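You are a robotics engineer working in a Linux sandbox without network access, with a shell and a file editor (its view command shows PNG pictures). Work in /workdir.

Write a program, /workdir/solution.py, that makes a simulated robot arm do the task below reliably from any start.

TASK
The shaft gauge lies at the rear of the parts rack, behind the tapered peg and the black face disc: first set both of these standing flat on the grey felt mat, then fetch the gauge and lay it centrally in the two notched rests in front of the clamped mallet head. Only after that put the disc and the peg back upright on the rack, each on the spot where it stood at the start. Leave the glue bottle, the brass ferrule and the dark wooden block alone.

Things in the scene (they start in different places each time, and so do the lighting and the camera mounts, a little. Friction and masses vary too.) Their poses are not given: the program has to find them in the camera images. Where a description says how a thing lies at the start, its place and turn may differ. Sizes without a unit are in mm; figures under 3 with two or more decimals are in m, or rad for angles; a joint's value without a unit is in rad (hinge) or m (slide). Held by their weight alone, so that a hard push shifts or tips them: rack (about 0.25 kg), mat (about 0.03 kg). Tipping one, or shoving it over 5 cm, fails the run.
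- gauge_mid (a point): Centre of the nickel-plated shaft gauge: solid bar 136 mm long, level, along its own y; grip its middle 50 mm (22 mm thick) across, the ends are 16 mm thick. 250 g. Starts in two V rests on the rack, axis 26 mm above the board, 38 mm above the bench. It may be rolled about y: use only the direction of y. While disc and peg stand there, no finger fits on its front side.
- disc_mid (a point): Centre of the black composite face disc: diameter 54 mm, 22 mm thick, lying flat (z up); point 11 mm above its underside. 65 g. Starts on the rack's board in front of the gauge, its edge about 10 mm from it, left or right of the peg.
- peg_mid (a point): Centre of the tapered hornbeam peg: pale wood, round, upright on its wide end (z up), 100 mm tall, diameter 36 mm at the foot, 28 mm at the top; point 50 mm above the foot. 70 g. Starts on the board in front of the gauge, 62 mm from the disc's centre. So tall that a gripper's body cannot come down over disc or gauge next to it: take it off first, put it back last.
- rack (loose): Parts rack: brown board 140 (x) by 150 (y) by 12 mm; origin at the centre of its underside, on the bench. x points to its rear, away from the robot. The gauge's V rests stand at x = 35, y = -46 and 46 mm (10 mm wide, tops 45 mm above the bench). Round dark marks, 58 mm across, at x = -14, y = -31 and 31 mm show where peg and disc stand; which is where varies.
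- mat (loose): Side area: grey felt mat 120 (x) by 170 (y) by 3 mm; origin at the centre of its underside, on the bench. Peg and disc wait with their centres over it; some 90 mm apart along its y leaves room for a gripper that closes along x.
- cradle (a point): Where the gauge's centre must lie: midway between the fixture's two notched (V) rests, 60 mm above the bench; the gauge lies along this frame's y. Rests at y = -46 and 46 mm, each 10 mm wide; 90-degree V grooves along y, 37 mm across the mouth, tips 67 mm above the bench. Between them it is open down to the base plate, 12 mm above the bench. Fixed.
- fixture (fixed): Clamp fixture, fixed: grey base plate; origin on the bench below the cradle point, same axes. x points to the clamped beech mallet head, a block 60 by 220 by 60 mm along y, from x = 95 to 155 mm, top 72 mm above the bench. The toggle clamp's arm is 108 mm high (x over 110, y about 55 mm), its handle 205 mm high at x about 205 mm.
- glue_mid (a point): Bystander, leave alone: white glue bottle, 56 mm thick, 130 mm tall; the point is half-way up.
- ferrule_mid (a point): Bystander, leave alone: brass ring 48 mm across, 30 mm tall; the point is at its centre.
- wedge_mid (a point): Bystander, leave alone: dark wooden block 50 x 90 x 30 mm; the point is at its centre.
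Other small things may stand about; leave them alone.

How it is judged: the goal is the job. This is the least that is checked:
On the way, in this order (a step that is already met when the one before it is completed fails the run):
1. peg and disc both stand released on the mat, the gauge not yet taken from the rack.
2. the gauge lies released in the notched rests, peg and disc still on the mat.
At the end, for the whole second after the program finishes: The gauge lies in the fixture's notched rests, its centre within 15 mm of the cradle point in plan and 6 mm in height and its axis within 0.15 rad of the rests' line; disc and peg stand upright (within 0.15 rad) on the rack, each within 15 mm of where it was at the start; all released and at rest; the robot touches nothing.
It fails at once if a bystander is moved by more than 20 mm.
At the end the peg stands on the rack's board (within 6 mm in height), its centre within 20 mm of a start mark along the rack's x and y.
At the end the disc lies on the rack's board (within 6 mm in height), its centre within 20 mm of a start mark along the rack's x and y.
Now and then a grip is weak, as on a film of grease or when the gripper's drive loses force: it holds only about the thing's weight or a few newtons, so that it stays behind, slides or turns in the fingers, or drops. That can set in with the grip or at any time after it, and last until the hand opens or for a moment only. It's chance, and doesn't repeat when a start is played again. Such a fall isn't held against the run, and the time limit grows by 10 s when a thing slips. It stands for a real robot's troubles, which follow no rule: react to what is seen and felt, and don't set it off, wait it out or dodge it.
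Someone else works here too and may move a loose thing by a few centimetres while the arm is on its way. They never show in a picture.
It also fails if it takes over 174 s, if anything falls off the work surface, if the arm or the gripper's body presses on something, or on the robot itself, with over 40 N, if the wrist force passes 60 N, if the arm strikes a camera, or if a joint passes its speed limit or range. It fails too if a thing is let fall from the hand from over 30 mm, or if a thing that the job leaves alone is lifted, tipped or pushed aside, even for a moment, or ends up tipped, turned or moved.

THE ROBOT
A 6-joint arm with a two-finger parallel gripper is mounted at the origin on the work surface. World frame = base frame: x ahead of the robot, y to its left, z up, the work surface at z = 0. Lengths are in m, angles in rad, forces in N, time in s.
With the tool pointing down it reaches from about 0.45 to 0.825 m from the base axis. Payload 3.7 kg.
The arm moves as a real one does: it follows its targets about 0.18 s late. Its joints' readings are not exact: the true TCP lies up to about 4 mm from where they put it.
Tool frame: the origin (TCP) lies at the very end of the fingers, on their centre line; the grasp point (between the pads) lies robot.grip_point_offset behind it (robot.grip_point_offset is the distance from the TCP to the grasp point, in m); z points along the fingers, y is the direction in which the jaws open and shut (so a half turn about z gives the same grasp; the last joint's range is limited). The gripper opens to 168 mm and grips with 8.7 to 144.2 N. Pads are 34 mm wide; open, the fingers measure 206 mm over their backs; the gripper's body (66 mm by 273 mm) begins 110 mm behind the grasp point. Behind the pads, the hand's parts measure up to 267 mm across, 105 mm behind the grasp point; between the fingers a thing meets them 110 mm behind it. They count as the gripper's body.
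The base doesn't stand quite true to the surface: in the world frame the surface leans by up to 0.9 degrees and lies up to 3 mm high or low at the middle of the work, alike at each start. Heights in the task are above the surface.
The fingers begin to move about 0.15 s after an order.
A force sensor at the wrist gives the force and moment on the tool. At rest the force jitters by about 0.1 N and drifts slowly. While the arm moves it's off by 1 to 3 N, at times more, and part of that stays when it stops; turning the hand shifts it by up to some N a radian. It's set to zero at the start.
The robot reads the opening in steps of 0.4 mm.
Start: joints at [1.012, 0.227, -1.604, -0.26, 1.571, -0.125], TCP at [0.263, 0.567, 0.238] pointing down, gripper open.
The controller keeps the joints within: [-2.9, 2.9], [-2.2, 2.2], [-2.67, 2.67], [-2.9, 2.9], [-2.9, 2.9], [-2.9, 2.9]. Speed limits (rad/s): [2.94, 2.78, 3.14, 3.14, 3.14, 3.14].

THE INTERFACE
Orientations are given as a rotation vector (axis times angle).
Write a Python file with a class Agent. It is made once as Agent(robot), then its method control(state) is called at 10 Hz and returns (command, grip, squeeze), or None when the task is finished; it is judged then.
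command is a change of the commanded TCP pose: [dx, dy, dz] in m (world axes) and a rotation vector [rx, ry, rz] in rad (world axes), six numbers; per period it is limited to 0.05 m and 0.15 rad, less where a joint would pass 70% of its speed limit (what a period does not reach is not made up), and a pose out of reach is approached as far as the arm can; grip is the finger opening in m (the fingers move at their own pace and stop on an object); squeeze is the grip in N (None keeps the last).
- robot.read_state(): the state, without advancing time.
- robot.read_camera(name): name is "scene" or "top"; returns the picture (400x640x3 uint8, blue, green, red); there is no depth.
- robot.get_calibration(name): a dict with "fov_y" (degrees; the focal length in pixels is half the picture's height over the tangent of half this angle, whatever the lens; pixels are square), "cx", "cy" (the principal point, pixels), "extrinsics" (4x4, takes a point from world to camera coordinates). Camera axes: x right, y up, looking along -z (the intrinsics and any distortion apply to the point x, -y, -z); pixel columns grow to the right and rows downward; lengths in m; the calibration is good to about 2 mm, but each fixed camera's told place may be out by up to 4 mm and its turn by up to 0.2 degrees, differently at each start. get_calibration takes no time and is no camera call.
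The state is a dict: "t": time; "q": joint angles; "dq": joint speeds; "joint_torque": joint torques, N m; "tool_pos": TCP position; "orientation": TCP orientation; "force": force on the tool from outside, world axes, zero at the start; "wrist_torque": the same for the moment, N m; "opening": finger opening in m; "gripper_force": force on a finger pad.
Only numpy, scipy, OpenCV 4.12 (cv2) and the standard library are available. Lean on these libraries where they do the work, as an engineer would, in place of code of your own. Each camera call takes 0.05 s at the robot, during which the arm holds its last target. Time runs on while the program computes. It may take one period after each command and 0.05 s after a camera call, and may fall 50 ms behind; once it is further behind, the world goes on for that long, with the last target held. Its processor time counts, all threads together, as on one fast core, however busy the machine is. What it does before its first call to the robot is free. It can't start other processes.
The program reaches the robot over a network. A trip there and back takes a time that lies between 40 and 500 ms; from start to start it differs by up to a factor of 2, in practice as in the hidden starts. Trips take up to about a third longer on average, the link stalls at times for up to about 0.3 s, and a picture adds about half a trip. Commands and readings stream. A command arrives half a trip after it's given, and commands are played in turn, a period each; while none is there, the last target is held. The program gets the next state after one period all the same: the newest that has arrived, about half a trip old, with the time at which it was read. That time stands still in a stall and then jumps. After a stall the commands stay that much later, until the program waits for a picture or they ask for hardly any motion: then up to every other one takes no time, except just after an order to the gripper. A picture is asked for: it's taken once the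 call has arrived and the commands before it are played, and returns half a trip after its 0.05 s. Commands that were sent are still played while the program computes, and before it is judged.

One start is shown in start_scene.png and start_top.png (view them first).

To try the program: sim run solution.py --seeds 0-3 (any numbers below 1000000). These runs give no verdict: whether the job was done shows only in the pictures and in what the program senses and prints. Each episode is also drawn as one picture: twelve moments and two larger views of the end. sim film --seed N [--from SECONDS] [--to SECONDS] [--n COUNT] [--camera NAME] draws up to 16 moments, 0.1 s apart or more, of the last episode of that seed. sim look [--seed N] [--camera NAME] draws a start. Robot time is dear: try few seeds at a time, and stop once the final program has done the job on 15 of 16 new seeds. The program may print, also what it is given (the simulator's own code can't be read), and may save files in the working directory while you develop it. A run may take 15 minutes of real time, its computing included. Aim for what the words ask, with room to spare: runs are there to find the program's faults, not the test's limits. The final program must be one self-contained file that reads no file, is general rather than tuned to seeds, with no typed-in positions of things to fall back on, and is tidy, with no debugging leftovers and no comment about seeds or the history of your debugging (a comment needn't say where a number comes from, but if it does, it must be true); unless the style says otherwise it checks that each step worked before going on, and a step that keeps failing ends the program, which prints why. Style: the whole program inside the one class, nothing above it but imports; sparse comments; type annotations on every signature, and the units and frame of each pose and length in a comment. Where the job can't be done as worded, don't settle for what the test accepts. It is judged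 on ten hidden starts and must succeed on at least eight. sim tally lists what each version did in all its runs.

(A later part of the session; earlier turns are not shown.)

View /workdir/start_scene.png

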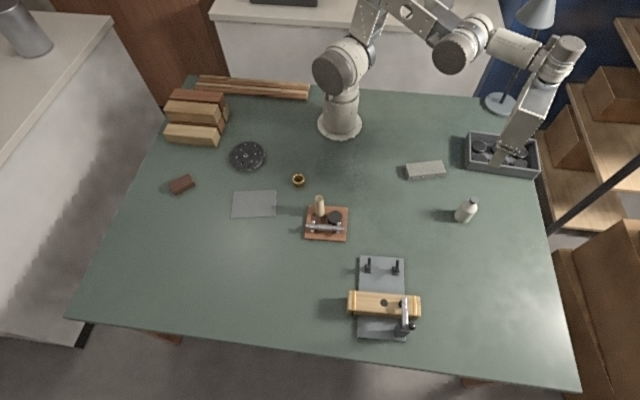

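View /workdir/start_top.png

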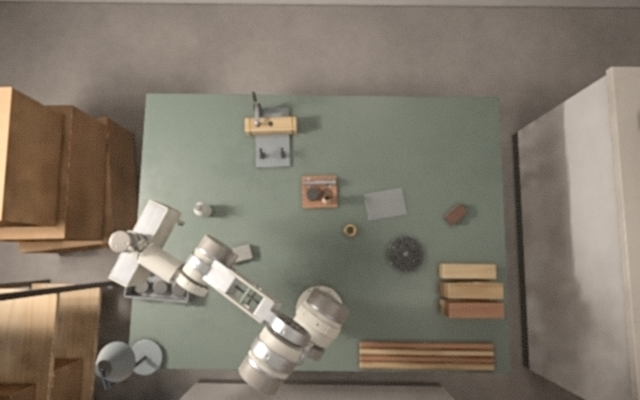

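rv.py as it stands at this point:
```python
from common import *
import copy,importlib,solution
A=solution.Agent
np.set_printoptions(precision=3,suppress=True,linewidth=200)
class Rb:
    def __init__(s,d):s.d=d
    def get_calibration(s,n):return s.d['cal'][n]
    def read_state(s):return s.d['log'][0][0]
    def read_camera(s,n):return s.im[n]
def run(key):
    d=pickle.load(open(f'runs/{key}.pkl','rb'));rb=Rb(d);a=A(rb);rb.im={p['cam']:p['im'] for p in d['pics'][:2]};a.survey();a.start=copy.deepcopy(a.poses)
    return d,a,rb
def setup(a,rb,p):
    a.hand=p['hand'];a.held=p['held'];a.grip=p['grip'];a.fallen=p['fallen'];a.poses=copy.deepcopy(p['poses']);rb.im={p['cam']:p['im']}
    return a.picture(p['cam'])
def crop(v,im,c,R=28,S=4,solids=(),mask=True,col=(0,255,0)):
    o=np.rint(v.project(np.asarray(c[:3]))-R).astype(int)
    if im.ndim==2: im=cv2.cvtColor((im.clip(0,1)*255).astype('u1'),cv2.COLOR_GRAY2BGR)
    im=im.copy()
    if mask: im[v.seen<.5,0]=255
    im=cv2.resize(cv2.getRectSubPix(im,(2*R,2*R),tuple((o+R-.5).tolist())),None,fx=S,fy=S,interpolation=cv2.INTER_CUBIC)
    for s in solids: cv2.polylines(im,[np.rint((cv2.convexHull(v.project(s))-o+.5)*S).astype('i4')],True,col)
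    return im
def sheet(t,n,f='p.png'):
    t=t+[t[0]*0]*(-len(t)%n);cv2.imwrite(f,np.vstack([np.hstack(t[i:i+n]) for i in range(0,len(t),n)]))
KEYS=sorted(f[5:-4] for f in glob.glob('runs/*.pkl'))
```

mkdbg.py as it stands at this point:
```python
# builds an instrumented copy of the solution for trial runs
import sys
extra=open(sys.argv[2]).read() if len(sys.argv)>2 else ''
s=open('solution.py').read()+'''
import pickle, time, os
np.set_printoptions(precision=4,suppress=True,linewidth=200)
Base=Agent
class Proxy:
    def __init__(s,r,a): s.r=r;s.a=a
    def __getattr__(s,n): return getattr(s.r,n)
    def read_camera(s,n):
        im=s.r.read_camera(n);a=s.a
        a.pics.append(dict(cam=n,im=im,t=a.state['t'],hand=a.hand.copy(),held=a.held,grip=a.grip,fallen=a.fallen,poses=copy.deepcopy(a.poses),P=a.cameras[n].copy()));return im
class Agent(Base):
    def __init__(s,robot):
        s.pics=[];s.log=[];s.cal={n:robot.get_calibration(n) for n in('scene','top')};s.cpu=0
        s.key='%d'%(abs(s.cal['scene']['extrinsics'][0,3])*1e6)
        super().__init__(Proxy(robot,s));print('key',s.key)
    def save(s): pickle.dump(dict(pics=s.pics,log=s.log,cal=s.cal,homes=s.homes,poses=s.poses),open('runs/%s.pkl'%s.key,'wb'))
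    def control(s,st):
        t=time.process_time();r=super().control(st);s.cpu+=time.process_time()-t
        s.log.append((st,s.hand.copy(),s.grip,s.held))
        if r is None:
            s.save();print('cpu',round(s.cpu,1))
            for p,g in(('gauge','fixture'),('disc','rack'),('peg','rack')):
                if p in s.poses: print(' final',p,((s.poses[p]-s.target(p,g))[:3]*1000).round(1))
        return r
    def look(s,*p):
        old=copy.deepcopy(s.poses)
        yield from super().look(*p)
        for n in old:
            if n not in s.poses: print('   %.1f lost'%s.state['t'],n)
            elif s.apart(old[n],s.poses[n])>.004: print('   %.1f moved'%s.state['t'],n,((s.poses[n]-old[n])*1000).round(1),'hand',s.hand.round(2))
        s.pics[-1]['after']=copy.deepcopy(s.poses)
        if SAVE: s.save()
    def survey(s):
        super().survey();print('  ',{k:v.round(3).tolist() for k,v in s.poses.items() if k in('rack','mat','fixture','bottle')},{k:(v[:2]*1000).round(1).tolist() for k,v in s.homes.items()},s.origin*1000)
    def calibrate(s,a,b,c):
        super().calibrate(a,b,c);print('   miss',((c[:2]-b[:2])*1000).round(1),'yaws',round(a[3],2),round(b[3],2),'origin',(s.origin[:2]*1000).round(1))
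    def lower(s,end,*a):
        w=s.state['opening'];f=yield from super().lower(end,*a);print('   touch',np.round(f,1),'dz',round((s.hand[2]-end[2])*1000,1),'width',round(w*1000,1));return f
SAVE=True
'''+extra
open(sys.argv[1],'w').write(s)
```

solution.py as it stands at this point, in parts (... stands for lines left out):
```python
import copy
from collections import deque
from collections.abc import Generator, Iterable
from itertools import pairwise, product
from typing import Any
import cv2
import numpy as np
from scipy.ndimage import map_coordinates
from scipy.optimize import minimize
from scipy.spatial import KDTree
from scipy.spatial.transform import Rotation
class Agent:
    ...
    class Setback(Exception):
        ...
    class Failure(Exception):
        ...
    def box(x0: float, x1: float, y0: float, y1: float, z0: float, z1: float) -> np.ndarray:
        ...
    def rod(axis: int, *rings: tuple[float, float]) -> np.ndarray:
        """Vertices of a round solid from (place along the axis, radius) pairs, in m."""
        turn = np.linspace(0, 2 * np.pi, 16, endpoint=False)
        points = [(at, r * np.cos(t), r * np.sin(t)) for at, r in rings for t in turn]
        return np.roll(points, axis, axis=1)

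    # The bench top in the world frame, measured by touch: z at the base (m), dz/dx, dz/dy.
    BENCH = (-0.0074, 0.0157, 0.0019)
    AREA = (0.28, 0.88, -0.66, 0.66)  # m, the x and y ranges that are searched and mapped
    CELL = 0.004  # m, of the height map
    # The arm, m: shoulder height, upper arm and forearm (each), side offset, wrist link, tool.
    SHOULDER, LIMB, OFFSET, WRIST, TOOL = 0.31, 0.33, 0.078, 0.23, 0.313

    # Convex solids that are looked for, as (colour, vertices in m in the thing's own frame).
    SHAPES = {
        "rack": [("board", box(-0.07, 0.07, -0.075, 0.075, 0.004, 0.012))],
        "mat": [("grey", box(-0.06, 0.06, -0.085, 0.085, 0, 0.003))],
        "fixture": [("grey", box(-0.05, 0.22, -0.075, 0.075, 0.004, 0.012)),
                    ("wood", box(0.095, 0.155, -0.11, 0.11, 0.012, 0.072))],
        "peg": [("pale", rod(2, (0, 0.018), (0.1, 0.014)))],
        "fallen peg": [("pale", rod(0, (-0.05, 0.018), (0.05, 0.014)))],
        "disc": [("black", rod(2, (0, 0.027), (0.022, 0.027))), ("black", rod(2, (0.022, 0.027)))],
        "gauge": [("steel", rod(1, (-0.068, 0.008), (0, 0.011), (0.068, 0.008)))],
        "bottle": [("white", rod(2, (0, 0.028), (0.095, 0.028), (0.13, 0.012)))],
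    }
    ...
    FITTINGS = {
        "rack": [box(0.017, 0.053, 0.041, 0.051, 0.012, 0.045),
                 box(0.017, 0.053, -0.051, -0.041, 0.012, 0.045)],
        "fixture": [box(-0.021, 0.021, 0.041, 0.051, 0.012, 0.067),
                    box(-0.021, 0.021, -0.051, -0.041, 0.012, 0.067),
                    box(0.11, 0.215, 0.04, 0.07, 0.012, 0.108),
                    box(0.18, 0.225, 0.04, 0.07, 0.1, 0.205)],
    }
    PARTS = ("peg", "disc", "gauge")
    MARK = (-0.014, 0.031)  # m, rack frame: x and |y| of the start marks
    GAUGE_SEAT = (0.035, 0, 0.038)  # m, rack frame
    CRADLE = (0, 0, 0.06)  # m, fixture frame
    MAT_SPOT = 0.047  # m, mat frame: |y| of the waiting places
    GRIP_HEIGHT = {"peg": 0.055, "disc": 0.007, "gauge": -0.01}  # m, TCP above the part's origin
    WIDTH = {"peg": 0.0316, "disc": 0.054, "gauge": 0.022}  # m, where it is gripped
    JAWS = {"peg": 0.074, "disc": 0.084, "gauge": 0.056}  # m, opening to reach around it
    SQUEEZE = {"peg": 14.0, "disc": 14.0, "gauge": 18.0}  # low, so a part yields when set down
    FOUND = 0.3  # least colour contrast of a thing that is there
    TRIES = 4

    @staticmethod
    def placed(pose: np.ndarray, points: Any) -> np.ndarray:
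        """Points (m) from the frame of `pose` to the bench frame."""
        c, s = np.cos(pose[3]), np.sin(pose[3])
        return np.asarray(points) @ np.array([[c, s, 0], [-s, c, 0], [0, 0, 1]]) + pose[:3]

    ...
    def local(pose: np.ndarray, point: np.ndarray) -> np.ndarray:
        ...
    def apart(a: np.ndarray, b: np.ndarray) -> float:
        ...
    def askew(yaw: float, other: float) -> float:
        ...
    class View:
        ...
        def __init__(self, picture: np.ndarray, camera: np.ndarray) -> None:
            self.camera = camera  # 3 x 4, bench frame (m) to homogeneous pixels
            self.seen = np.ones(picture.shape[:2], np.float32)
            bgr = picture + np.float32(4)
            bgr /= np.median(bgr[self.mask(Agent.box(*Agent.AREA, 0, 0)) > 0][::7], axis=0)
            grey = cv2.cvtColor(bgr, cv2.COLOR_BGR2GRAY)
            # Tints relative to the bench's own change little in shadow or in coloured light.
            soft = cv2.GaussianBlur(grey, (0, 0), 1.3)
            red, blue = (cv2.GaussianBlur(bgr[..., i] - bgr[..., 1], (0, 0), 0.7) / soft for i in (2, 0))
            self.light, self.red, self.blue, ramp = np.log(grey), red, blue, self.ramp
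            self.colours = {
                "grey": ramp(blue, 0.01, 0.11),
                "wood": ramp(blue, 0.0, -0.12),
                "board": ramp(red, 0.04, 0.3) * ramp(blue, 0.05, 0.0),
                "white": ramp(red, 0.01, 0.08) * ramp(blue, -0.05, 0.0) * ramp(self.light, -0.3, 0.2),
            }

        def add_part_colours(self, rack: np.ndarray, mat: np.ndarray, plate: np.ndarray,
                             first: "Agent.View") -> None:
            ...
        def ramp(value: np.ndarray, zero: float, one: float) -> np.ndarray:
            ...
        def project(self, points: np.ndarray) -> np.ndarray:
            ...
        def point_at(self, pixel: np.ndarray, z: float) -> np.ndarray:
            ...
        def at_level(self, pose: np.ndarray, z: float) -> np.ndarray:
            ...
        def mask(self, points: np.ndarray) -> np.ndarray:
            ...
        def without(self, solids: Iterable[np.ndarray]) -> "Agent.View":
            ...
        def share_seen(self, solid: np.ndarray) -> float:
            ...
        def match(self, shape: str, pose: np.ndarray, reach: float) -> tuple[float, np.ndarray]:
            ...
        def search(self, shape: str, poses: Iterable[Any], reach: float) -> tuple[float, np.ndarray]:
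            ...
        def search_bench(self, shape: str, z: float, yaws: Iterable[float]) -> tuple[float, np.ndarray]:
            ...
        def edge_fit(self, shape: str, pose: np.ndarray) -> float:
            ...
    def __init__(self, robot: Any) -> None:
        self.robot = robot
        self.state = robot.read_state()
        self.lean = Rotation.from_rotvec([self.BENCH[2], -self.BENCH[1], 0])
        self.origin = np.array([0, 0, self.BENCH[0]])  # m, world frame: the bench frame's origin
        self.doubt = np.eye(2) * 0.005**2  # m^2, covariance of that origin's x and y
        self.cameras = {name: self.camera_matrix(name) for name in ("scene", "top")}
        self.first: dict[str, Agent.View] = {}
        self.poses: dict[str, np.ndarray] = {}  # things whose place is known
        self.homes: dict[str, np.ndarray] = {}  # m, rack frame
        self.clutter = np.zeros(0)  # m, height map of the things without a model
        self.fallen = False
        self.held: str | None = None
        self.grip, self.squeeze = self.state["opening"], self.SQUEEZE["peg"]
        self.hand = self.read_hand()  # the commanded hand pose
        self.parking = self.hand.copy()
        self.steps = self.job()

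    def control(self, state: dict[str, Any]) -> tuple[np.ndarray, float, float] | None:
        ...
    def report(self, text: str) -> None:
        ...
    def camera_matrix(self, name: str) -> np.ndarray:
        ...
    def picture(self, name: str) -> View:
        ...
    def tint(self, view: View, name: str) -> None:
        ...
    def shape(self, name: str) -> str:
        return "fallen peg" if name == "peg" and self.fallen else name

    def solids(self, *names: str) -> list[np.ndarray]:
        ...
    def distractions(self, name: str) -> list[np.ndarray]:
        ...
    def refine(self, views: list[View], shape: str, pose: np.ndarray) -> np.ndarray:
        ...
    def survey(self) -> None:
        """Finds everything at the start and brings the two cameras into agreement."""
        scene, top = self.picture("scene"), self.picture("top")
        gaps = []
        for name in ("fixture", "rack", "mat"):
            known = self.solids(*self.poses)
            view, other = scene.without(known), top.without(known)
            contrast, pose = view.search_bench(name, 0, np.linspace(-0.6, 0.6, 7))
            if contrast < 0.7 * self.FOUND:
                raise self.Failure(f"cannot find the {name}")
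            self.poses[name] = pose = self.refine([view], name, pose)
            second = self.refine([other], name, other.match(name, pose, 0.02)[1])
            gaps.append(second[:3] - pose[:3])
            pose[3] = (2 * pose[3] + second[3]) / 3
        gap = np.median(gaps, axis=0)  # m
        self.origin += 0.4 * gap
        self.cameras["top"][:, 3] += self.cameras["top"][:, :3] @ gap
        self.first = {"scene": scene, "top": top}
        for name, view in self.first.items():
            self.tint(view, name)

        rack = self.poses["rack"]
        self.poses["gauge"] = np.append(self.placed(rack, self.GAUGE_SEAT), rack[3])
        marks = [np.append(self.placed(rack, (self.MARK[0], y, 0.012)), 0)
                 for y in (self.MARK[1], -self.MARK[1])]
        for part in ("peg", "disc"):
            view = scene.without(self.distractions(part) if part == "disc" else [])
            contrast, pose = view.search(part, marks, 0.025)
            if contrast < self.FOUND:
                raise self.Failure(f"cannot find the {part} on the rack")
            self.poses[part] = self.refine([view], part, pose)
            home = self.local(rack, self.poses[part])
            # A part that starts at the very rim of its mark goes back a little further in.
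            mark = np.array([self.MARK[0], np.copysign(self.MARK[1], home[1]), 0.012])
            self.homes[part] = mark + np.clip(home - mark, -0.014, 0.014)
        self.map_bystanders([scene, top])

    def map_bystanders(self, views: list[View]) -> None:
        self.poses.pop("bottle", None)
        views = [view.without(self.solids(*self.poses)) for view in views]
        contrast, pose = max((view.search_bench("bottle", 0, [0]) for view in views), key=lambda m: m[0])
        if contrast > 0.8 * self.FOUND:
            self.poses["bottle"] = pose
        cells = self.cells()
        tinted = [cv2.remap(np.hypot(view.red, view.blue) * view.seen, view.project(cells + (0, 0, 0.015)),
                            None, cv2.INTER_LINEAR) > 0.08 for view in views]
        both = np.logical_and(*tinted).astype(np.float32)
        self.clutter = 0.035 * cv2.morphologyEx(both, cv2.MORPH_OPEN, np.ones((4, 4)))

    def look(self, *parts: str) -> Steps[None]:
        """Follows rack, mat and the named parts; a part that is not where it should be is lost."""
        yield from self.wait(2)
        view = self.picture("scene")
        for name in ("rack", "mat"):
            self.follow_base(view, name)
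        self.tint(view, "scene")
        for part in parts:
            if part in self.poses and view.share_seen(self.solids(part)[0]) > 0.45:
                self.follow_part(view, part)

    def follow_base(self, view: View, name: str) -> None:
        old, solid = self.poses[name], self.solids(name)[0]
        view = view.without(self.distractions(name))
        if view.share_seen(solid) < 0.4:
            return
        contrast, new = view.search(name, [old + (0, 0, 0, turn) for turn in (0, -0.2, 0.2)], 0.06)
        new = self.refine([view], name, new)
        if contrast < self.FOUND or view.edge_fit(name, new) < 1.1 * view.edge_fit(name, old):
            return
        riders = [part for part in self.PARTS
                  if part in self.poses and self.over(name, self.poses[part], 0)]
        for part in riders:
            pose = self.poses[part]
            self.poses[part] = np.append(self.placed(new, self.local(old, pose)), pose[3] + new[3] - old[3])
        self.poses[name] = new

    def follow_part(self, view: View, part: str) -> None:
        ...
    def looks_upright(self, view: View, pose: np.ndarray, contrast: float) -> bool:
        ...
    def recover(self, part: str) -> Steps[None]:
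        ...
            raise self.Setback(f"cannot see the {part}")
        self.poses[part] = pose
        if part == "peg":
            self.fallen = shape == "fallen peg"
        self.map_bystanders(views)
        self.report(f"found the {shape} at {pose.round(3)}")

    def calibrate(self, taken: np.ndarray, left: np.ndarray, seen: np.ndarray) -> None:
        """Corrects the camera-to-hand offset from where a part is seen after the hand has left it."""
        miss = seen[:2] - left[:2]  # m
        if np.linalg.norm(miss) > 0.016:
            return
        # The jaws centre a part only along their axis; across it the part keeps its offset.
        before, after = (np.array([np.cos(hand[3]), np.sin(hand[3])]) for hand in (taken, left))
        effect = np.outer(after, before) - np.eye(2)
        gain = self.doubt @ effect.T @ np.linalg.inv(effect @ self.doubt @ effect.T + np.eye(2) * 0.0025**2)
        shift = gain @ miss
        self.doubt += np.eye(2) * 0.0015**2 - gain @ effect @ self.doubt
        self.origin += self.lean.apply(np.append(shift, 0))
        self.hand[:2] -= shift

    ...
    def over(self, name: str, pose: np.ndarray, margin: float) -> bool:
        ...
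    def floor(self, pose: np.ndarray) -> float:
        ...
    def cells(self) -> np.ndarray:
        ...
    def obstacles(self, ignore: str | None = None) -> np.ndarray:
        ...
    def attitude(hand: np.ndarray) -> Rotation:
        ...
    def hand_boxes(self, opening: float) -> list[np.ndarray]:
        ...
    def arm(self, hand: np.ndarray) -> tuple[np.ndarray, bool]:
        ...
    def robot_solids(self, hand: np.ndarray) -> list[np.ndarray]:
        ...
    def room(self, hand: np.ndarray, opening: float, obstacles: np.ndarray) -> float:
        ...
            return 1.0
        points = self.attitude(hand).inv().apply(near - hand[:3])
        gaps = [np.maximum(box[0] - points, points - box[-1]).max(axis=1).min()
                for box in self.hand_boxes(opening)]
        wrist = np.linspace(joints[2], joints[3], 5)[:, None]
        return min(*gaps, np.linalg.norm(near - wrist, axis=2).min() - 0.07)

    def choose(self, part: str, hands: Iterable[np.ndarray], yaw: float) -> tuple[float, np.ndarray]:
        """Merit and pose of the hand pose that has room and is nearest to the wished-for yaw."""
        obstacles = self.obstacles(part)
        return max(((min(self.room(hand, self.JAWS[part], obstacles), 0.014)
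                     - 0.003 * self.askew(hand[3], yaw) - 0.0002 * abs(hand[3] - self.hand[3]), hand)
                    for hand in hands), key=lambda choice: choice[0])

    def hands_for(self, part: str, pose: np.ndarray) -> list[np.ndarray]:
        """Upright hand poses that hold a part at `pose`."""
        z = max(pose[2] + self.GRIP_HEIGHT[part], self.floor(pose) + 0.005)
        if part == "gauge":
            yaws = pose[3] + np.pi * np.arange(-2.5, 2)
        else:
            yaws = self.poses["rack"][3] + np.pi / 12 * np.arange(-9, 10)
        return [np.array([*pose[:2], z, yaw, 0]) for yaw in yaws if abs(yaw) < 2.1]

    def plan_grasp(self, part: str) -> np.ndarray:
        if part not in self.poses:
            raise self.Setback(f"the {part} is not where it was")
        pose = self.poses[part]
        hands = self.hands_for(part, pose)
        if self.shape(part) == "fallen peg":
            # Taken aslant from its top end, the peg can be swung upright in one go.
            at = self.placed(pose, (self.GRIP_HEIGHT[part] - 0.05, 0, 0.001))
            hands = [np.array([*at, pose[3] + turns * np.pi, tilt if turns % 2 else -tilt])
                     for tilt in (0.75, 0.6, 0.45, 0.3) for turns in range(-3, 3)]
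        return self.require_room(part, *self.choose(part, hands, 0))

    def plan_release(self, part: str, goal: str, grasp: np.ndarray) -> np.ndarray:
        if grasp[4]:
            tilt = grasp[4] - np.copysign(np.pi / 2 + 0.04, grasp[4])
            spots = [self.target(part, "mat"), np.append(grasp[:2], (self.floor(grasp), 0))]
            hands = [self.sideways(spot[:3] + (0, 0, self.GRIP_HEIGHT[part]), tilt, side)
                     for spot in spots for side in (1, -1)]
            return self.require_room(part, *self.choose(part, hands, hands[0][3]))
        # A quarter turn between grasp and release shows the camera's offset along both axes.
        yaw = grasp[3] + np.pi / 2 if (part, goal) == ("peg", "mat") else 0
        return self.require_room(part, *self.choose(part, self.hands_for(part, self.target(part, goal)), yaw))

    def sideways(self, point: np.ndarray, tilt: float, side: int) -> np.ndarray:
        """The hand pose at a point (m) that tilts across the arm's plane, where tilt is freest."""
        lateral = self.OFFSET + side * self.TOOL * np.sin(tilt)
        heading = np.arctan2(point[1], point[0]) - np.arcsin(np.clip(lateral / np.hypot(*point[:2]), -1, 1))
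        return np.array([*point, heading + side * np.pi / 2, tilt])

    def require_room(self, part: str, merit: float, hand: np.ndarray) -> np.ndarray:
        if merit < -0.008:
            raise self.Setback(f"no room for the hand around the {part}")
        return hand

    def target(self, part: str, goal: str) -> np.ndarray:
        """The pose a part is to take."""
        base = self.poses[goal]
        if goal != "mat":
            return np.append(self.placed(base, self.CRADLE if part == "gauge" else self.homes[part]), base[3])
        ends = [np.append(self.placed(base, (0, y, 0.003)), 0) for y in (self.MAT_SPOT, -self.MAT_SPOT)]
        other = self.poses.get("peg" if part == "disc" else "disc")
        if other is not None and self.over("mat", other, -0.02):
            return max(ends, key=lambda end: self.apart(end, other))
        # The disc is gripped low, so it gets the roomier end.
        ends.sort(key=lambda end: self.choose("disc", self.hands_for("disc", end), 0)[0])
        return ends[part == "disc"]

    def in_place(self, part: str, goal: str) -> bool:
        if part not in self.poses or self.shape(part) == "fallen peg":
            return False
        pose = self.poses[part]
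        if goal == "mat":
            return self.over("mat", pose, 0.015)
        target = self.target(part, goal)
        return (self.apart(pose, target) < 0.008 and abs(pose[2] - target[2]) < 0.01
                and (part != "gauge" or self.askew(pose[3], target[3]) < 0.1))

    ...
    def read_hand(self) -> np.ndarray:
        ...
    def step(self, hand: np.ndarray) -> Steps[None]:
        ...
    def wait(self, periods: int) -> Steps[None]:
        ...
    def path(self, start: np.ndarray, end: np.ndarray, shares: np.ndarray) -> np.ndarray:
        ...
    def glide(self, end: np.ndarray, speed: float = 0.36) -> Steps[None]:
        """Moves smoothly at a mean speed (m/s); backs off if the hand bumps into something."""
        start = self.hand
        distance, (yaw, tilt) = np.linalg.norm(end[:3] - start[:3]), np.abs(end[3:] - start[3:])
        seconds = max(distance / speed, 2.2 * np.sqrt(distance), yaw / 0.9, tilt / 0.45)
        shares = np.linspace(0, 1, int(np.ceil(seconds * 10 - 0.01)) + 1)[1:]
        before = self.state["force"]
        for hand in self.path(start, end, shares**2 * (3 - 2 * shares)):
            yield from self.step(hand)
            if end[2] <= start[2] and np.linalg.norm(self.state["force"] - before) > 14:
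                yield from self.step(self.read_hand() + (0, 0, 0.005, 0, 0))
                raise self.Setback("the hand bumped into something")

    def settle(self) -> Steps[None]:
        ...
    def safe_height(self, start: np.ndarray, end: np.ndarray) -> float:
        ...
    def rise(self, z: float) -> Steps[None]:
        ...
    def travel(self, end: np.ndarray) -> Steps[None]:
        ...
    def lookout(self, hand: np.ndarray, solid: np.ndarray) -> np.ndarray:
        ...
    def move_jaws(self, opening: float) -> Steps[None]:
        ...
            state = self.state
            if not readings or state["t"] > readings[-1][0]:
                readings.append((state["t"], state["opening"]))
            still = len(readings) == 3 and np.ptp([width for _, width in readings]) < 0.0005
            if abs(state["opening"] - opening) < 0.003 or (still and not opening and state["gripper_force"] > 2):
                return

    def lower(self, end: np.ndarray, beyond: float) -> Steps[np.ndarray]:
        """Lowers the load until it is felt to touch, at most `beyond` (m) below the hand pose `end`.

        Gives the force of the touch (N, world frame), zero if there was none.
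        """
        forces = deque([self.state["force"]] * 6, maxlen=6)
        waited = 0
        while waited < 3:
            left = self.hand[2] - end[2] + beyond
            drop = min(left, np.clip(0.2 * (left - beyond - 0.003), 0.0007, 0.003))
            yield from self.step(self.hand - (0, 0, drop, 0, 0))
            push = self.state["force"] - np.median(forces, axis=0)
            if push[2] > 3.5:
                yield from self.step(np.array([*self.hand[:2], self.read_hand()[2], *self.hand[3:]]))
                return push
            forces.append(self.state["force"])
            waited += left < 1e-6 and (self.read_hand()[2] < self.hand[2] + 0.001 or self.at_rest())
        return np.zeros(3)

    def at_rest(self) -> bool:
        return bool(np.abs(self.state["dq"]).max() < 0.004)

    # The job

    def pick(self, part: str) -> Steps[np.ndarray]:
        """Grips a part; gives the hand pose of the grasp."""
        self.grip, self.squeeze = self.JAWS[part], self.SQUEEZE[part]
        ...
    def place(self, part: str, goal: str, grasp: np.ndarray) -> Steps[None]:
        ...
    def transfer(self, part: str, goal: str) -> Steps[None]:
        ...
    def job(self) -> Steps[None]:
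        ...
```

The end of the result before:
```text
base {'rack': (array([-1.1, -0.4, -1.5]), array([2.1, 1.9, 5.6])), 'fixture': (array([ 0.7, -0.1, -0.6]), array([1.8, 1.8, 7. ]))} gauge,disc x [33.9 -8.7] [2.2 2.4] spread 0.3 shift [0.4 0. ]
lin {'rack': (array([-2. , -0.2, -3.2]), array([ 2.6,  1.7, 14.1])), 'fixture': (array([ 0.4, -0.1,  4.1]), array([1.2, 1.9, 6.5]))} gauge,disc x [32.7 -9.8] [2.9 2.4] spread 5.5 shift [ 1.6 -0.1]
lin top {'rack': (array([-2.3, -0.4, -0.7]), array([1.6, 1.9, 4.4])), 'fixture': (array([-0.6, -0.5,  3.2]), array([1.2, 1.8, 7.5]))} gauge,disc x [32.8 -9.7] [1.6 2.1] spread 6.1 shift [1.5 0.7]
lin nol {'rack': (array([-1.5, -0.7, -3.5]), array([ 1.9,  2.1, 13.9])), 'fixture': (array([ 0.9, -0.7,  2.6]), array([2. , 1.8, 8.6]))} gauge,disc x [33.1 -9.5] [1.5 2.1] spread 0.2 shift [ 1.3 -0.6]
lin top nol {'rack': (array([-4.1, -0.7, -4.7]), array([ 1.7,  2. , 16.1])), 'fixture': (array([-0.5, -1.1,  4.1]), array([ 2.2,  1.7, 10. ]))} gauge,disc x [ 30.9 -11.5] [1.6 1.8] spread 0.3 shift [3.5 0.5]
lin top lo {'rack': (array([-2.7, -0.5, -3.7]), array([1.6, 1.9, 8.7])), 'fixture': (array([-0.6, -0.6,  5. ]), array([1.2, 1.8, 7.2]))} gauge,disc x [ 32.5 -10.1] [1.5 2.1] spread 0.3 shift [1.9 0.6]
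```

```bash
cd /workdir; python3 - <<'E'
s=open('t6.py').read()
a=s.index("V={");s=s[:a]+'''
L=[lin,lin2,lin3];mid=('step += 0.3 *','step += 0.2 *')
ub=lambda a,b:('1.15 * board_red, 0.3 * board_red',f'{a} * board_red, {b} * board_red')
one=(', ("black", rod(2, (0.022, 0.027)))]',']')
nohide=('scene.without(self.distractions(part) if part == "disc" else [])','scene')
V={'mid':L+[mid],'mid full':L+[mid,full],'ub':L+[mid,ub(1.4,.6)],'ub one':L+[mid,ub(1.4,.6),one],'one':L+[mid,one],'ub2 one':L+[mid,ub(1.5,.8),one],'ub2':L+[mid,ub(1.5,.8)]}
for name,reps in V.items():
    A=mk(reps);G=[];spread=[]
    for d in D:
        a=A(Rb(d));a.survey();v=a.first['scene'];r=a.poses['rack'];w=v.without(a.distractions('gauge'))
        G.append(np.r_[a.local(r,a.refine([w],'gauge',a.poses['gauge']))[0],a.local(r,a.poses['disc'])[0],abs(a.local(r,a.poses['disc'])[1]),a.local(r,a.poses['peg'])[0]]*1000)
        w=v.without(a.distractions('rack'));spread.append(abs(a.refine([w],'rack',r+(.005,0,0,0))-a.refine([w],'rack',r-(.005,0,0,0)))[0]*1000)
    G=np.array(G);print(name,G.mean(0)[:3],G.std(0)[:3],np.max(spread).round(1),G[:,3],v.without(a.distractions('disc')).match('disc',a.poses['disc'],.005)[0])
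'''
open('t7.py','w').write(s)
E
OMP_NUM_THREADS=1 python3 t7.py
```

```text
Traceback (most recent call last):
  File "/workdir/t7.py", line 32, in <module>
    a=A(Rb(d));a.survey();v=a.first['scene'];r=a.poses['rack'];w=v.without(a.distractions('gauge'))
               ~~~~~~~~^^
  File "<string>", line 311, in survey
Agent.Failure: cannot find the fixture
```

```bash
cd /workdir; sed -i 's/^L=\[lin,lin2,lin3\]/L=[(lin[0],"ramp(red, 0.02, 0.4) * ramp(blue, 0.08, 0.02)")]/' t7.py; OMP_NUM_THREADS=1 python3 t7.py
```

```text
mid [34.7 -7.1 31.8] [1.7 3.3 0.9] 4.5 [-16.3 -30.3 -10.8 -34.3 -11.4 -16.4 -11.  -15.3 -14.2 -32.4 -14.8 -13.3] 0.6363533735275269
mid full [34.7 -7.1 31.9] [1.9 3.6 1.1] 4.7 [-15.4 -29.4  -9.2 -33.4  -9.8 -14.2  -9.5 -18.  -17.2 -31.6 -17.9 -16. ] 0.6303364634513855
ub [34.4 -9.6 31.5] [1.8 2.6 1.2] 4.5 [-16.3 -30.3 -10.8 -34.3 -11.4 -16.4 -11.  -15.3 -14.2 -32.4 -14.8 -13.3] 0.6792987585067749
ub one [34.4 -9.8 31.3] [1.8 2.7 0.8] 4.5 [-16.3 -30.3 -10.8 -34.3 -11.4 -16.4 -11.  -15.3 -14.2 -32.4 -14.8 -13.3] 0.6795691847801208
one [34.5 -6.7 31.6] [2.  3.2 0.8] 4.5 [-16.3 -30.3 -10.8 -34.3 -11.4 -16.4 -11.  -15.3 -14.2 -32.4 -14.8 -13.3] 0.6321231126785278
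ub2 one [ 34.2 -13.5  32.5] [1.7 8.4 5. ] 4.5 [-16.3 -30.3 -10.8 -34.3 -11.4 -16.4 -11.  -15.3 -14.2 -32.4 -14.8 -13.3] 0.6319290399551392
ub2 [ 34.4 -10.9  31.3] [1.8 2.7 1.1] 4.5 [-16.3 -30.3 -10.8 -34.3 -11.4 -16.4 -11.  -15.3 -14.2 -32.4 -14.8 -13.3] 0.6443751454353333
```

```bash
cd /workdir; cat > ed.py <<'E'
s=open('solution.py').read()
def rep(a,b):
    global s
    assert s.count(a)==1,(s.count(a),a);s=s.replace(a,b)
def between(a,b,new):
    global s
    i=s.index(a);j=s.index(b,i) if b else len(s);s=s[:i]+new+s[j:]
def save(): open('solution.py','w').write(s)
E
python3 - <<'E'
exec(open('ed.py').read())
rep('ramp(red, 0.04, 0.3) * ramp(blue, 0.05, 0.0)','ramp(red, 0.02, 0.4) * ramp(blue, 0.08, 0.02)')
rep('step += 0.3 *','step += 0.2 *')
rep('1.15 * board_red, 0.3 * board_red','1.4 * board_red, 0.6 * board_red')
rep('"peg": 0.0316','"peg": 0.0305')
rep('''    FOUND = 0.3  # least colour contrast of a thing that is there
    TRIES = 4
''','''    FOUND = 0.2  # least colour contrast of a thing that is there
    TRIES = 6
''')
rep('contrast < 0.7 * self.FOUND','contrast < self.FOUND')
rep('contrast > 0.8 * self.FOUND','contrast > self.FOUND')
rep('np.clip(home - mark, -0.014, 0.014)','np.clip(home - mark, -0.013, 0.013)')
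rep('''        self.parking = self.hand.copy()
''','''        self.parking = self.grasp = self.hand.copy()
''')
between("    def look(self","    def calibrate(",'''    def look(self) -> Steps[View]:
        """Follows the loose things; a part that is not seen where it should be counts as lost."""
        yield from self.wait(2)
        view = self.picture("scene")
        for name in ("rack", "mat"):
            self.follow_base(view, name)
        self.tint(view, "scene")
        for part in self.PARTS:
            if part == "gauge" and self.seated("fixture"):
                if not self.rests_covered(view):
                    del self.poses[part]
            elif part in self.poses:
                self.follow_part(view, part)
        return view

    def follow_base(self, view: View, name: str) -> None:
        old = self.poses[name]
        view = view.without(self.distractions(name))
        share = view.share_seen(self.solids(name)[0])
        if share < 0.3:
            return
        contrast, new = view.search(name, [old + (0, 0, 0, turn) for turn in (0, -0.2, 0.2)], 0.06)
        new = self.refine([view], name, new)
        gain = 1.04 if share > 0.75 else 1.4
        if contrast < self.FOUND or view.edge_fit(name, new) < gain * view.edge_fit(name, old):
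            return
        for part in self.PARTS:
            if (pose := self.poses.get(part)) is not None and self.over(name, pose, 0):
                self.poses[part] = np.append(self.placed(new, self.local(old, pose)), pose[3] + new[3] - old[3])
        self.poses[name] = new

    def follow_part(self, view: View, part: str) -> None:
        old, shape, solid = self.poses[part], self.shape(part), self.solids(part)[0]
        unhidden = view.share_seen(solid) > 0.9
        view = view.without(self.distractions(part))
        if view.share_seen(solid) < 0.55:
            return
        here, _ = view.match(shape, old, 0.005)
        there, new = view.match(shape, old, 0.06)
        if shape not in ("peg", "disc"):
            if unhidden and here < 0.7 * self.FOUND:
                del self.poses[part]
        elif there > max(1.5 * self.FOUND, 1.25 * here) and self.apart(new, old) > 0.009:
            self.poses[part] = view.at_level(new, self.floor(new))
            self.measure(view, part)
        elif unhidden and here < self.FOUND:
            del self.poses[part]

    def measure(self, view: View, part: str) -> None:
        """Sharpens the pose of a standing part, or of the gauge along the fixture's rests."""
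        view, pose = view.without(self.distractions(part)), self.poses[part]
        if part == "gauge":
            slid = [np.append(self.placed(pose, (0, y, 0)), pose[3]) for y in np.arange(-0.03, 0.031, 0.002)]
            self.poses[part] = max(slid, key=lambda p: view.edge_fit(part, p) - 2 * self.apart(p, pose))
            return
        contrast, pose = view.match(part, pose, 0.01)
        self.poses[part] = self.refine([view], part, pose)
        if part == "peg":
            lying = [view.at_level(pose + (0, 0, 0.05, yaw), 0.02) for yaw in np.arange(0, np.pi, 0.26)]
            if view.search("fallen peg", lying, 0.04)[0] > contrast:
                del self.poses[part]

    def rests_covered(self, view: View) -> bool:
        """False if either of the fixture's dark rests is seen as bare as it was at the start."""
        rests = [self.placed(self.target("gauge", "fixture"), self.box(-0.005, 0.005, y - 0.005, y + 0.005, 0, 0))
                 for y in (-0.046, 0.046)]
        return all(view.share_seen(rest) < 0.9 or cv2.mean(view.colours["new"], view.mask(rest))[0] > 0.2
                   for rest in rests)

    def find(self, part: str, views: list[View]) -> None:
        """Searches the whole bench for a part, in the scene and the top view."""
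        scene, fresh = views[0], copy.copy(views[0])
        fresh.colours = {name: np.maximum(fit - self.first["scene"].colours[name], 0)
                         for name, fit in scene.colours.items()}
        found = []
        for shape in ("peg", "fallen peg") if part == "peg" else (part,):
            lying = shape in ("fallen peg", "gauge")
            yaws = np.arange(-np.pi / 2, np.pi / 2, np.pi / 14) if lying else [0]
            on_rack = [(*self.poses["rack"][:2], 0.012 + 0.015 * lying, yaw) for yaw in yaws]
            for _, seen in (fresh.search_bench(shape, 0.015 * lying, yaws), scene.search(shape, on_rack, 0.06)):
                rest = self.floor(seen) + lying * self.WIDTH[part] / 2
                for lift, flip in product((0, 0.015, 0.03, 0.045), (0, np.pi) if shape == "fallen peg" else [0]):
                    pose = self.refine(views, shape, scene.at_level(seen, rest + lift) + (0, 0, 0, flip))
                    found.append((sum(view.edge_fit(shape, pose) for view in views) - 2 * lift, shape, pose))
        _, shape, pose = max(found, key=lambda f: f[0])
        if min(view.match(shape, pose, 0.008)[0] for view in views) < 0.7 * self.FOUND:
            raise self.Setback(f"cannot see the {part}")
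        self.poses[part] = pose
        self.fallen = shape == "fallen peg" if part == "peg" else self.fallen
        if part == "gauge" and self.seated("rack"):
            self.poses[part] = self.target(part, "rack")

    def recover(self, part: str) -> Steps[None]:
        """Moves the arm out of both cameras' sight to find a lost part."""
        side = -np.sign(self.hand[1]) or 1
        yield from self.travel(self.parking * (1, side, 1, side, 0))
        yield from self.wait(5)
        views = [(yield from self.look()), self.picture("top")]
        self.tint(views[1], "top")
        if part == "gauge" and self.rests_covered(views[0]):
            self.poses[part] = self.target(part, "fixture")
            self.measure(views[0], part)
        else:
            self.find(part, [view.without(self.distractions(part)) for view in views])
        self.map_bystanders(views)
        self.report(f"found the {self.shape(part)} at {self.poses[part].round(3)}")

''')
rep('''    GAUGE_SEAT = (0.035, 0, 0.038)  # m, rack frame
    CRADLE = (0, 0, 0.06)  # m, fixture frame
''','''    SEATS = {"rack": (0.035, 0, 0.038), "fixture": (0, 0, 0.06)}  # m, own frame: the gauge's centre
''')
rep('np.append(self.placed(rack, self.GAUGE_SEAT), rack[3])','self.target("gauge", "rack")')
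rep('''            return np.append(self.placed(base, self.CRADLE if part == "gauge" else self.homes[part]), base[3])
''','''            return np.append(self.placed(base, self.SEATS[goal] if part == "gauge" else self.homes[part]), base[3])
''')
between("    def in_place(","    # Moving",'''    def seated(self, base: str) -> bool:
        """Whether the gauge lies in the V rests of the named thing, centrally or not."""
        if "gauge" not in self.poses:
            return False
        pose, seat = self.poses["gauge"], self.target("gauge", base)
        return bool(np.all(np.abs(self.local(seat, pose)) < (0.007, 0.032, 0.012))
                    and self.askew(pose[3], seat[3]) < 0.1)

    def in_place(self, part: str, goal: str) -> bool:
        if part not in self.poses or self.shape(part) == "fallen peg":
            return False
        pose = self.poses[part]
        if goal == "mat":
            return self.over("mat", pose, 0.015) and pose[2] < 0.01
        return bool(np.linalg.norm((pose - self.target(part, goal))[:3]) < 0.009
                    and (part != "gauge" or self.seated(goal)))

''')
rep("np.pi / 12 * np.arange(-9, 10)","np.pi / 24 * np.arange(-18, 19)")
rep('''        return self.require_room(part, *self.choose(part, hands, 0))''','''        return self.choose(part, hands, 0)''')
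rep('''            return self.require_room(part, *self.choose(part, hands, hands[0][3]))''','''            return self.choose(part, hands, hands[0][3])''')
rep('''        return self.require_room(part, *self.choose(part, self.hands_for(part, self.target(part, goal)), yaw))''','''        return self.choose(part, self.hands_for(part, self.target(part, goal)), yaw)''')
between("    def require_room","    def target(","")
between("    def choose(","    def hands_for",'''    def choose(self, part: str, hands: list[np.ndarray], yaw: float) -> np.ndarray:
        """The hand pose that has room and is nearest to the wished-for yaw."""
        obstacles = self.obstacles(part)
        rooms = [min(self.room(hand, self.JAWS[part], obstacles), 0.014) for hand in hands]
        if max(rooms) < -0.002:
            raise self.Setback(f"no room for the hand around the {part}")
        costs = [0.003 * self.askew(hand[3], yaw) + 0.0002 * abs(hand[3] - self.hand[3]) for hand in hands]
        return hands[np.argmax(np.subtract(rooms, costs))]

''')
rep('''        ends.sort(key=lambda end: self.choose("disc", self.hands_for("disc", end), 0)[0])
''','''        obstacles = self.obstacles(part)
        ends.sort(key=lambda end: sum(self.room(hand, self.JAWS["disc"], obstacles) > 0.014
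                                      for hand in self.hands_for("disc", end)[::3]))
''')
rep('''    def plan_release(self, part: str, goal: str, grasp: np.ndarray) -> np.ndarray:
''','''    def plan_release(self, part: str, goal: str) -> np.ndarray:
        grasp = self.grasp
''')
rep('''        seconds = max(distance / speed, 2.2 * np.sqrt(distance), yaw / 0.9, tilt / 0.45)
''','''        seconds = max(distance / speed, 2.3 * np.sqrt(distance), yaw / 0.8, tilt / 0.45)
''')
between("    def lower(","    # The job",'''    def lower(self, end: np.ndarray, beyond: float) -> Steps[np.ndarray]:
        """Lowers the load until it is felt to touch, at most `beyond` (m) below the hand pose `end`.

        Gives the force of the touch (N, world frame), zero if there was none.
        """
        free = self.state["force"]
        recent = deque([free] * 8, maxlen=8)
        waited = 0
        while waited < 8:
            high = self.hand[2] - end[2]
            drop = min(high + beyond, np.clip(0.17 * (high - 0.002), 0.0004, 0.003))
            waited += drop < 1e-6
            yield from self.step(self.hand - (0, 0, drop, 0, 0))
            push = self.state["force"] - np.median(recent, axis=0)
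            recent.append(self.state["force"])
            # Higher up, only a firm touch counts: a light one pushes a shifted load back in place.
            if (push[2] > 3 and high < 0.009) or self.state["force"][2] - free[2] > 15:
                yield from self.step(np.array([*self.hand[:2], self.read_hand()[2], *self.hand[3:]]))
                return push
        return np.zeros(3)

''')
between("    def pick(",None,'''    def pick(self, part: str) -> Steps[None]:
        self.grip, self.squeeze = self.JAWS[part], self.SQUEEZE[part]
        yield from self.travel(self.lookout(self.plan_grasp(part), self.solids(part)[0]))
        yield from self.look()
        self.grasp = grasp = self.plan_grasp(part)
        yield from self.travel(grasp)
        yield from self.glide(np.array([*grasp[:2], self.solids(part)[0][:, 2].max() + 0.03, *grasp[3:]]), 0.16)
        yield from self.look()
        if self.apart(self.plan_grasp(part), grasp) > 0.006:
            raise self.Setback(f"the {part} has moved")
        yield from self.settle()
        yield from self.glide(grasp, 0.07)
        yield from self.settle()
        yield from self.move_jaws(0)
        excess = self.state["opening"] - self.WIDTH[part]  # m
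        if abs(excess) > 0.005:
            del self.poses[part]
            raise self.Setback(f"the fingers did not close on the {part} as they should")
        if self.shape(part) == "fallen peg" and excess > 0.0014:
            self.poses[part][3] -= np.copysign(np.pi, self.poses[part][3])
            raise self.Setback("the peg lies the other way round")
        if self.state["gripper_force"] < self.squeeze / 2:
            raise self.Setback(f"the grip on the {part} is weak")
        self.held = part
        del self.poses[part]

    def hover(self, release: np.ndarray) -> Steps[None]:
        """Brings the load close above the hand pose `release`."""
        # The peg tapers, so the opening tells how far (m) it has slid down in the fingers.
        sag = max((self.WIDTH["peg"] - self.state["opening"]) / 0.08, 0) if self.held == "peg" else 0
        yield from self.travel(release)
        yield from self.glide(release + (0, 0, 0.035 + sag, 0, 0), 0.12)

    def set_down(self, release: np.ndarray) -> Steps[None]:
        part = self.held
        yield from self.settle()
        push = yield from self.lower(release, 0.008 if release[4] else 0.002)
        jaws = np.array([-np.sin(release[3]), np.cos(release[3]), 0])
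        high = self.hand[2] - release[2]
        if part == "gauge" and 0.002 < high < 0.012 and abs(push @ jaws) > 0.4 * push[2]:
            # It has met a flank of the V, as far from the middle as it is too high.
            yield from self.glide(self.hand + (*np.sign(push @ jaws) * high * jaws, 0, 0), 0.02)
            yield from self.settle()
            yield from self.lower(release, 0.002)
        self.held = None
        yield from self.move_jaws(self.JAWS[part])

    def place(self, part: str, goal: str) -> Steps[None]:
        release = self.plan_release(part, goal)
        if goal != "fixture":
            spot = self.placed(self.target(part, goal), self.box(-0.04, 0.04, -0.04, 0.04, 0, 0))
            yield from self.travel(self.lookout(release, spot))
            yield from self.look()
            release = self.plan_release(part, goal)
        yield from self.hover(release)
        if goal != "fixture":
            yield from self.look()
            if self.apart(moved := self.plan_release(part, goal), release) > 0.003:
                yield from self.hover(release := moved)
        yield from self.set_down(release)
        self.fallen = self.fallen and part != "peg"
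        self.poses[part] = (self.target(part, goal) if part == "gauge"
                            else np.array([*release[:2], self.floor(release), 0]))
        yield from self.travel(self.lookout(release, self.solids(part)[0]))
        view = yield from self.look()
        if part in self.poses:
            self.measure(view, part)
        if part != "gauge" and part in self.poses and not release[4]:
            self.calibrate(self.grasp, release, self.poses[part])

    def attempt(self, part: str, goal: str) -> Steps[None]:
        if self.held:
            self.report(f"putting the {self.held} back")
            yield from self.hover(self.grasp)
            yield from self.set_down(self.grasp)
        elif part not in self.poses:
            self.report(f"looking for the {part}")
            yield from self.recover(part)
        else:
            self.report(f"taking the {part} to the {goal}")
            yield from self.pick(part)
            yield from self.place(part, goal)

    def job(self) -> Steps[None]:
        self.survey()
        stages = ((("peg", "mat"), ("disc", "mat"), ("gauge", "fixture")),
                  (("gauge", "fixture"), ("disc", "rack"), ("peg", "rack")))
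        for stage in stages:
            tries = dict.fromkeys(stage, 0)
            while todo := [task for task in stage if not self.in_place(*task)]:
                part, goal = todo[0]
                tries[part, goal] += 1
                if tries[part, goal] > self.TRIES:
                    raise self.Failure(f"cannot get the {part} onto the {goal}")
                try:
                    yield from self.attempt(part, goal)
                except self.Setback as setback:
                    self.report(str(setback))
                    if not self.held:
                        yield from self.move_jaws(self.JAWS[part])
''')
save()
s=open('mkdbg.py').read()
rep("        yield from super().look(*p)\n","        v=yield from super().look(*p)\n")
rep("        if SAVE: s.save()\n","        if SAVE: s.save()\n        return v\n    def measure(s,v,p):\n        o=s.poses[p];super().measure(v,p)\n        if p not in s.poses: print('   measure lost',p)\n        elif p=='gauge': print('   axial',round(s.local(o,s.poses[p])[1]*1000))\n")
open('mkdbg.py','w').write(s)
E
cat > t8.py <<'E'
from rv import *
import sys,time
for k in KEYS[int(sys.argv[1])::3]:
    d,a,rb=run(k);print(k);ax=[];up=[];fd=[]
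    for p in d['pics'][2:]:
        if p['cam']!='scene':continue
        v=setup(a,rb,p);old=copy.deepcopy(a.poses);a.held=p['held']
        a.wait=lambda n:iter(())
        try: next(a.look())
        except StopIteration as e: v=e.value
        for n in old:
            if n not in a.poses: print('   lost',n,round(p['t']),old[n])
            elif a.apart(old[n],a.poses[n])>.004: print('   moved',n,round(p['t']),((a.poses[n]-old[n])*1000).round())
        if a.seated('fixture') and v.share_seen(a.solids('gauge')[0])>.9:
            o=a.poses['gauge'];a.measure(v,'gauge');ax.append(round(a.local(o,a.poses['gauge'])[1]*1000))
        if 'peg' in a.poses and v.share_seen(a.solids('peg')[0])>.9:
            w=v.without(a.distractions('peg'));c,q=w.match('peg',a.poses['peg'],.01)
            up.append(round(c-w.search('fallen peg',[w.at_level(q+(0,0,.05,y),.02) for y in np.arange(0,np.pi,.26)],.04)[0],2))
    print('  axial',ax);print('  upright margin',min(up),np.median(up))
    for i,p in enumerate(d['pics']):
        if p['cam']=='top':
            q=d['pics'][i-1]
            for part in A.PARTS:
                v=setup(a,rb,q);a.poses=a.poses or copy.deepcopy(a.start);P=a.poses;rb.im={'top':p['im']};t=a.picture('top');a.tint(v,'scene');a.tint(t,'top');o=P.pop(part,None);t0=time.process_time()
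                try: a.find(part,[x.without(a.distractions(part)) for x in(v,t)]);print('  find',round(p['t']),a.shape(part),(a.poses[part]-o)*1000 if o is not None else a.poses[part],round(time.process_time()-t0,1))
                except A.Setback as e: print('  find',e)
E
for i in 0 1 2; do OMP_NUM_THREADS=1 python3 t8.py $i >o$i.txt 2>&1 & done; wait; cat o0.txt o1.txt o2.txt
```

```text
33601
   moved disc 48 [14.  8.  0.  0.]
   moved rack 56 [ -5.   4.   0. -18.]
   moved disc 56 [17. 10.  0.  0.]
   moved disc 63 [25. -4.  0.  0.]
  axial [2, 2, 2, 2, 2, 2, 2, 2, 2]
  upright margin -0.0 0.07
  find 0 peg [-2.397  0.536  0.     0.   ] 0.8
  find 0 disc [-0.977 -0.149  0.     0.   ] 0.2
  find 0 gauge [0. 0. 0. 0.] 0.5
71620
   moved mat 10 [ 9. 13.  0.  5.]
   moved disc 41 [15.  3.  0.  0.]
   moved disc 44 [16.  2.  0.  0.]
  axial []
  upright margin 0.05 0.12
  find cannot see the peg
  find 0 disc [-2.959 -0.369  0.     0.   ] 0.3
  find 0 gauge [0. 0. 0. 0.] 0.5
  find 37 peg [-0.761 -0.38   0.     0.   ] 0.8
  find 37 disc [ 0.486 -0.095  0.003  0.   ] 0.3
  find 37 gauge [0.545 0.33  0.038 0.325] 0.4
  find 41 peg [-0.822 -0.166  0.     0.   ] 0.8
  find 41 disc [12.467  2.144  0.     0.   ] 0.2
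  find 41 gauge [0.545 0.33  0.038 0.325] 0.4
  find 50 peg [-0.054 -0.388  0.     0.   ] 0.9
  find 50 disc [ 0.025 -1.426  0.     0.   ] 0.2
  find 50 gauge [0.545 0.33  0.038 0.325] 0.4
39165
   moved rack 27 [7. 1. 0. 0.]
   moved gauge 27 [ 7.  1. -0.  0.]
   moved disc 27 [ 7.  1. -0.  0.]
  axial [0, 0, 0, 0, 0, 0, 0, 0, 0, 0, 0, 0, -2, 0, 0, 0]
  upright margin -0.0 0.11
  find 0 peg [-3.894 -0.517  0.     0.   ] 0.7
  find 0 disc [-2.574 -0.523  0.     0.   ] 0.3
  find 0 gauge [0. 0. 0. 0.] 0.4
  find 23 peg [0.575 0.398 0.003 0.   ] 0.7
  find 23 disc [-3.368 -0.321  0.     0.   ] 0.2
  find 23 gauge [-0.376  0.024  0.    43.597] 0.4
71949
   moved mat 5 [-13.  21.   0.  -1.]
   lost gauge 43 [0.574 0.109 0.023 1.582]
  axial []
  upright margin 0.02 0.17
  find 0 peg [-0.054  0.199  0.     0.   ] 0.7
  find 0 disc [-3.571  0.083  0.     0.   ] 0.3
  find 0 gauge [0. 0. 0. 0.] 0.4
  find 40 peg [-1.354 -0.541  0.     0.   ] 0.7
  find 40 disc [ 0.192 -0.236  0.     0.   ] 0.3
  find 40 gauge [ 0.419 -0.346  0.038  0.015] 0.4
64883
  axial [12, 12, 12, 12, 12, 12, 12, 12, 12, 12, 12]
  upright margin 0.08 0.1
  find 0 peg [0.467 1.718 0.    0.   ] 0.7
  find 0 disc [-0.875  0.253  0.     0.   ] 0.3
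  find 0 gauge [0. 0. 0. 0.] 0.4
  find 36 peg [ 0.566 -0.04   0.     0.   ] 0.8
  find 36 disc [0.93  0.199 0.    0.   ] 0.3
  find 36 gauge [ 0.656 -0.1    0.038 -0.205] 0.4
74835
   moved rack 20 [ 7. -0.  0.  2.]
   moved gauge 20 [7. 0. 0. 2.]
   moved disc 20 [ 7. -0.  0.  2.]
  axial [-2, -2, -4, -2, -2, -2, -2, -2, -4, -2, -2]
  upright margin 0.03 0.13
  find cannot see the peg
  find 0 disc [-0.329 -0.65   0.     0.   ] 0.3
  find 0 gauge [0. 0. 0. 0.] 0.4
```

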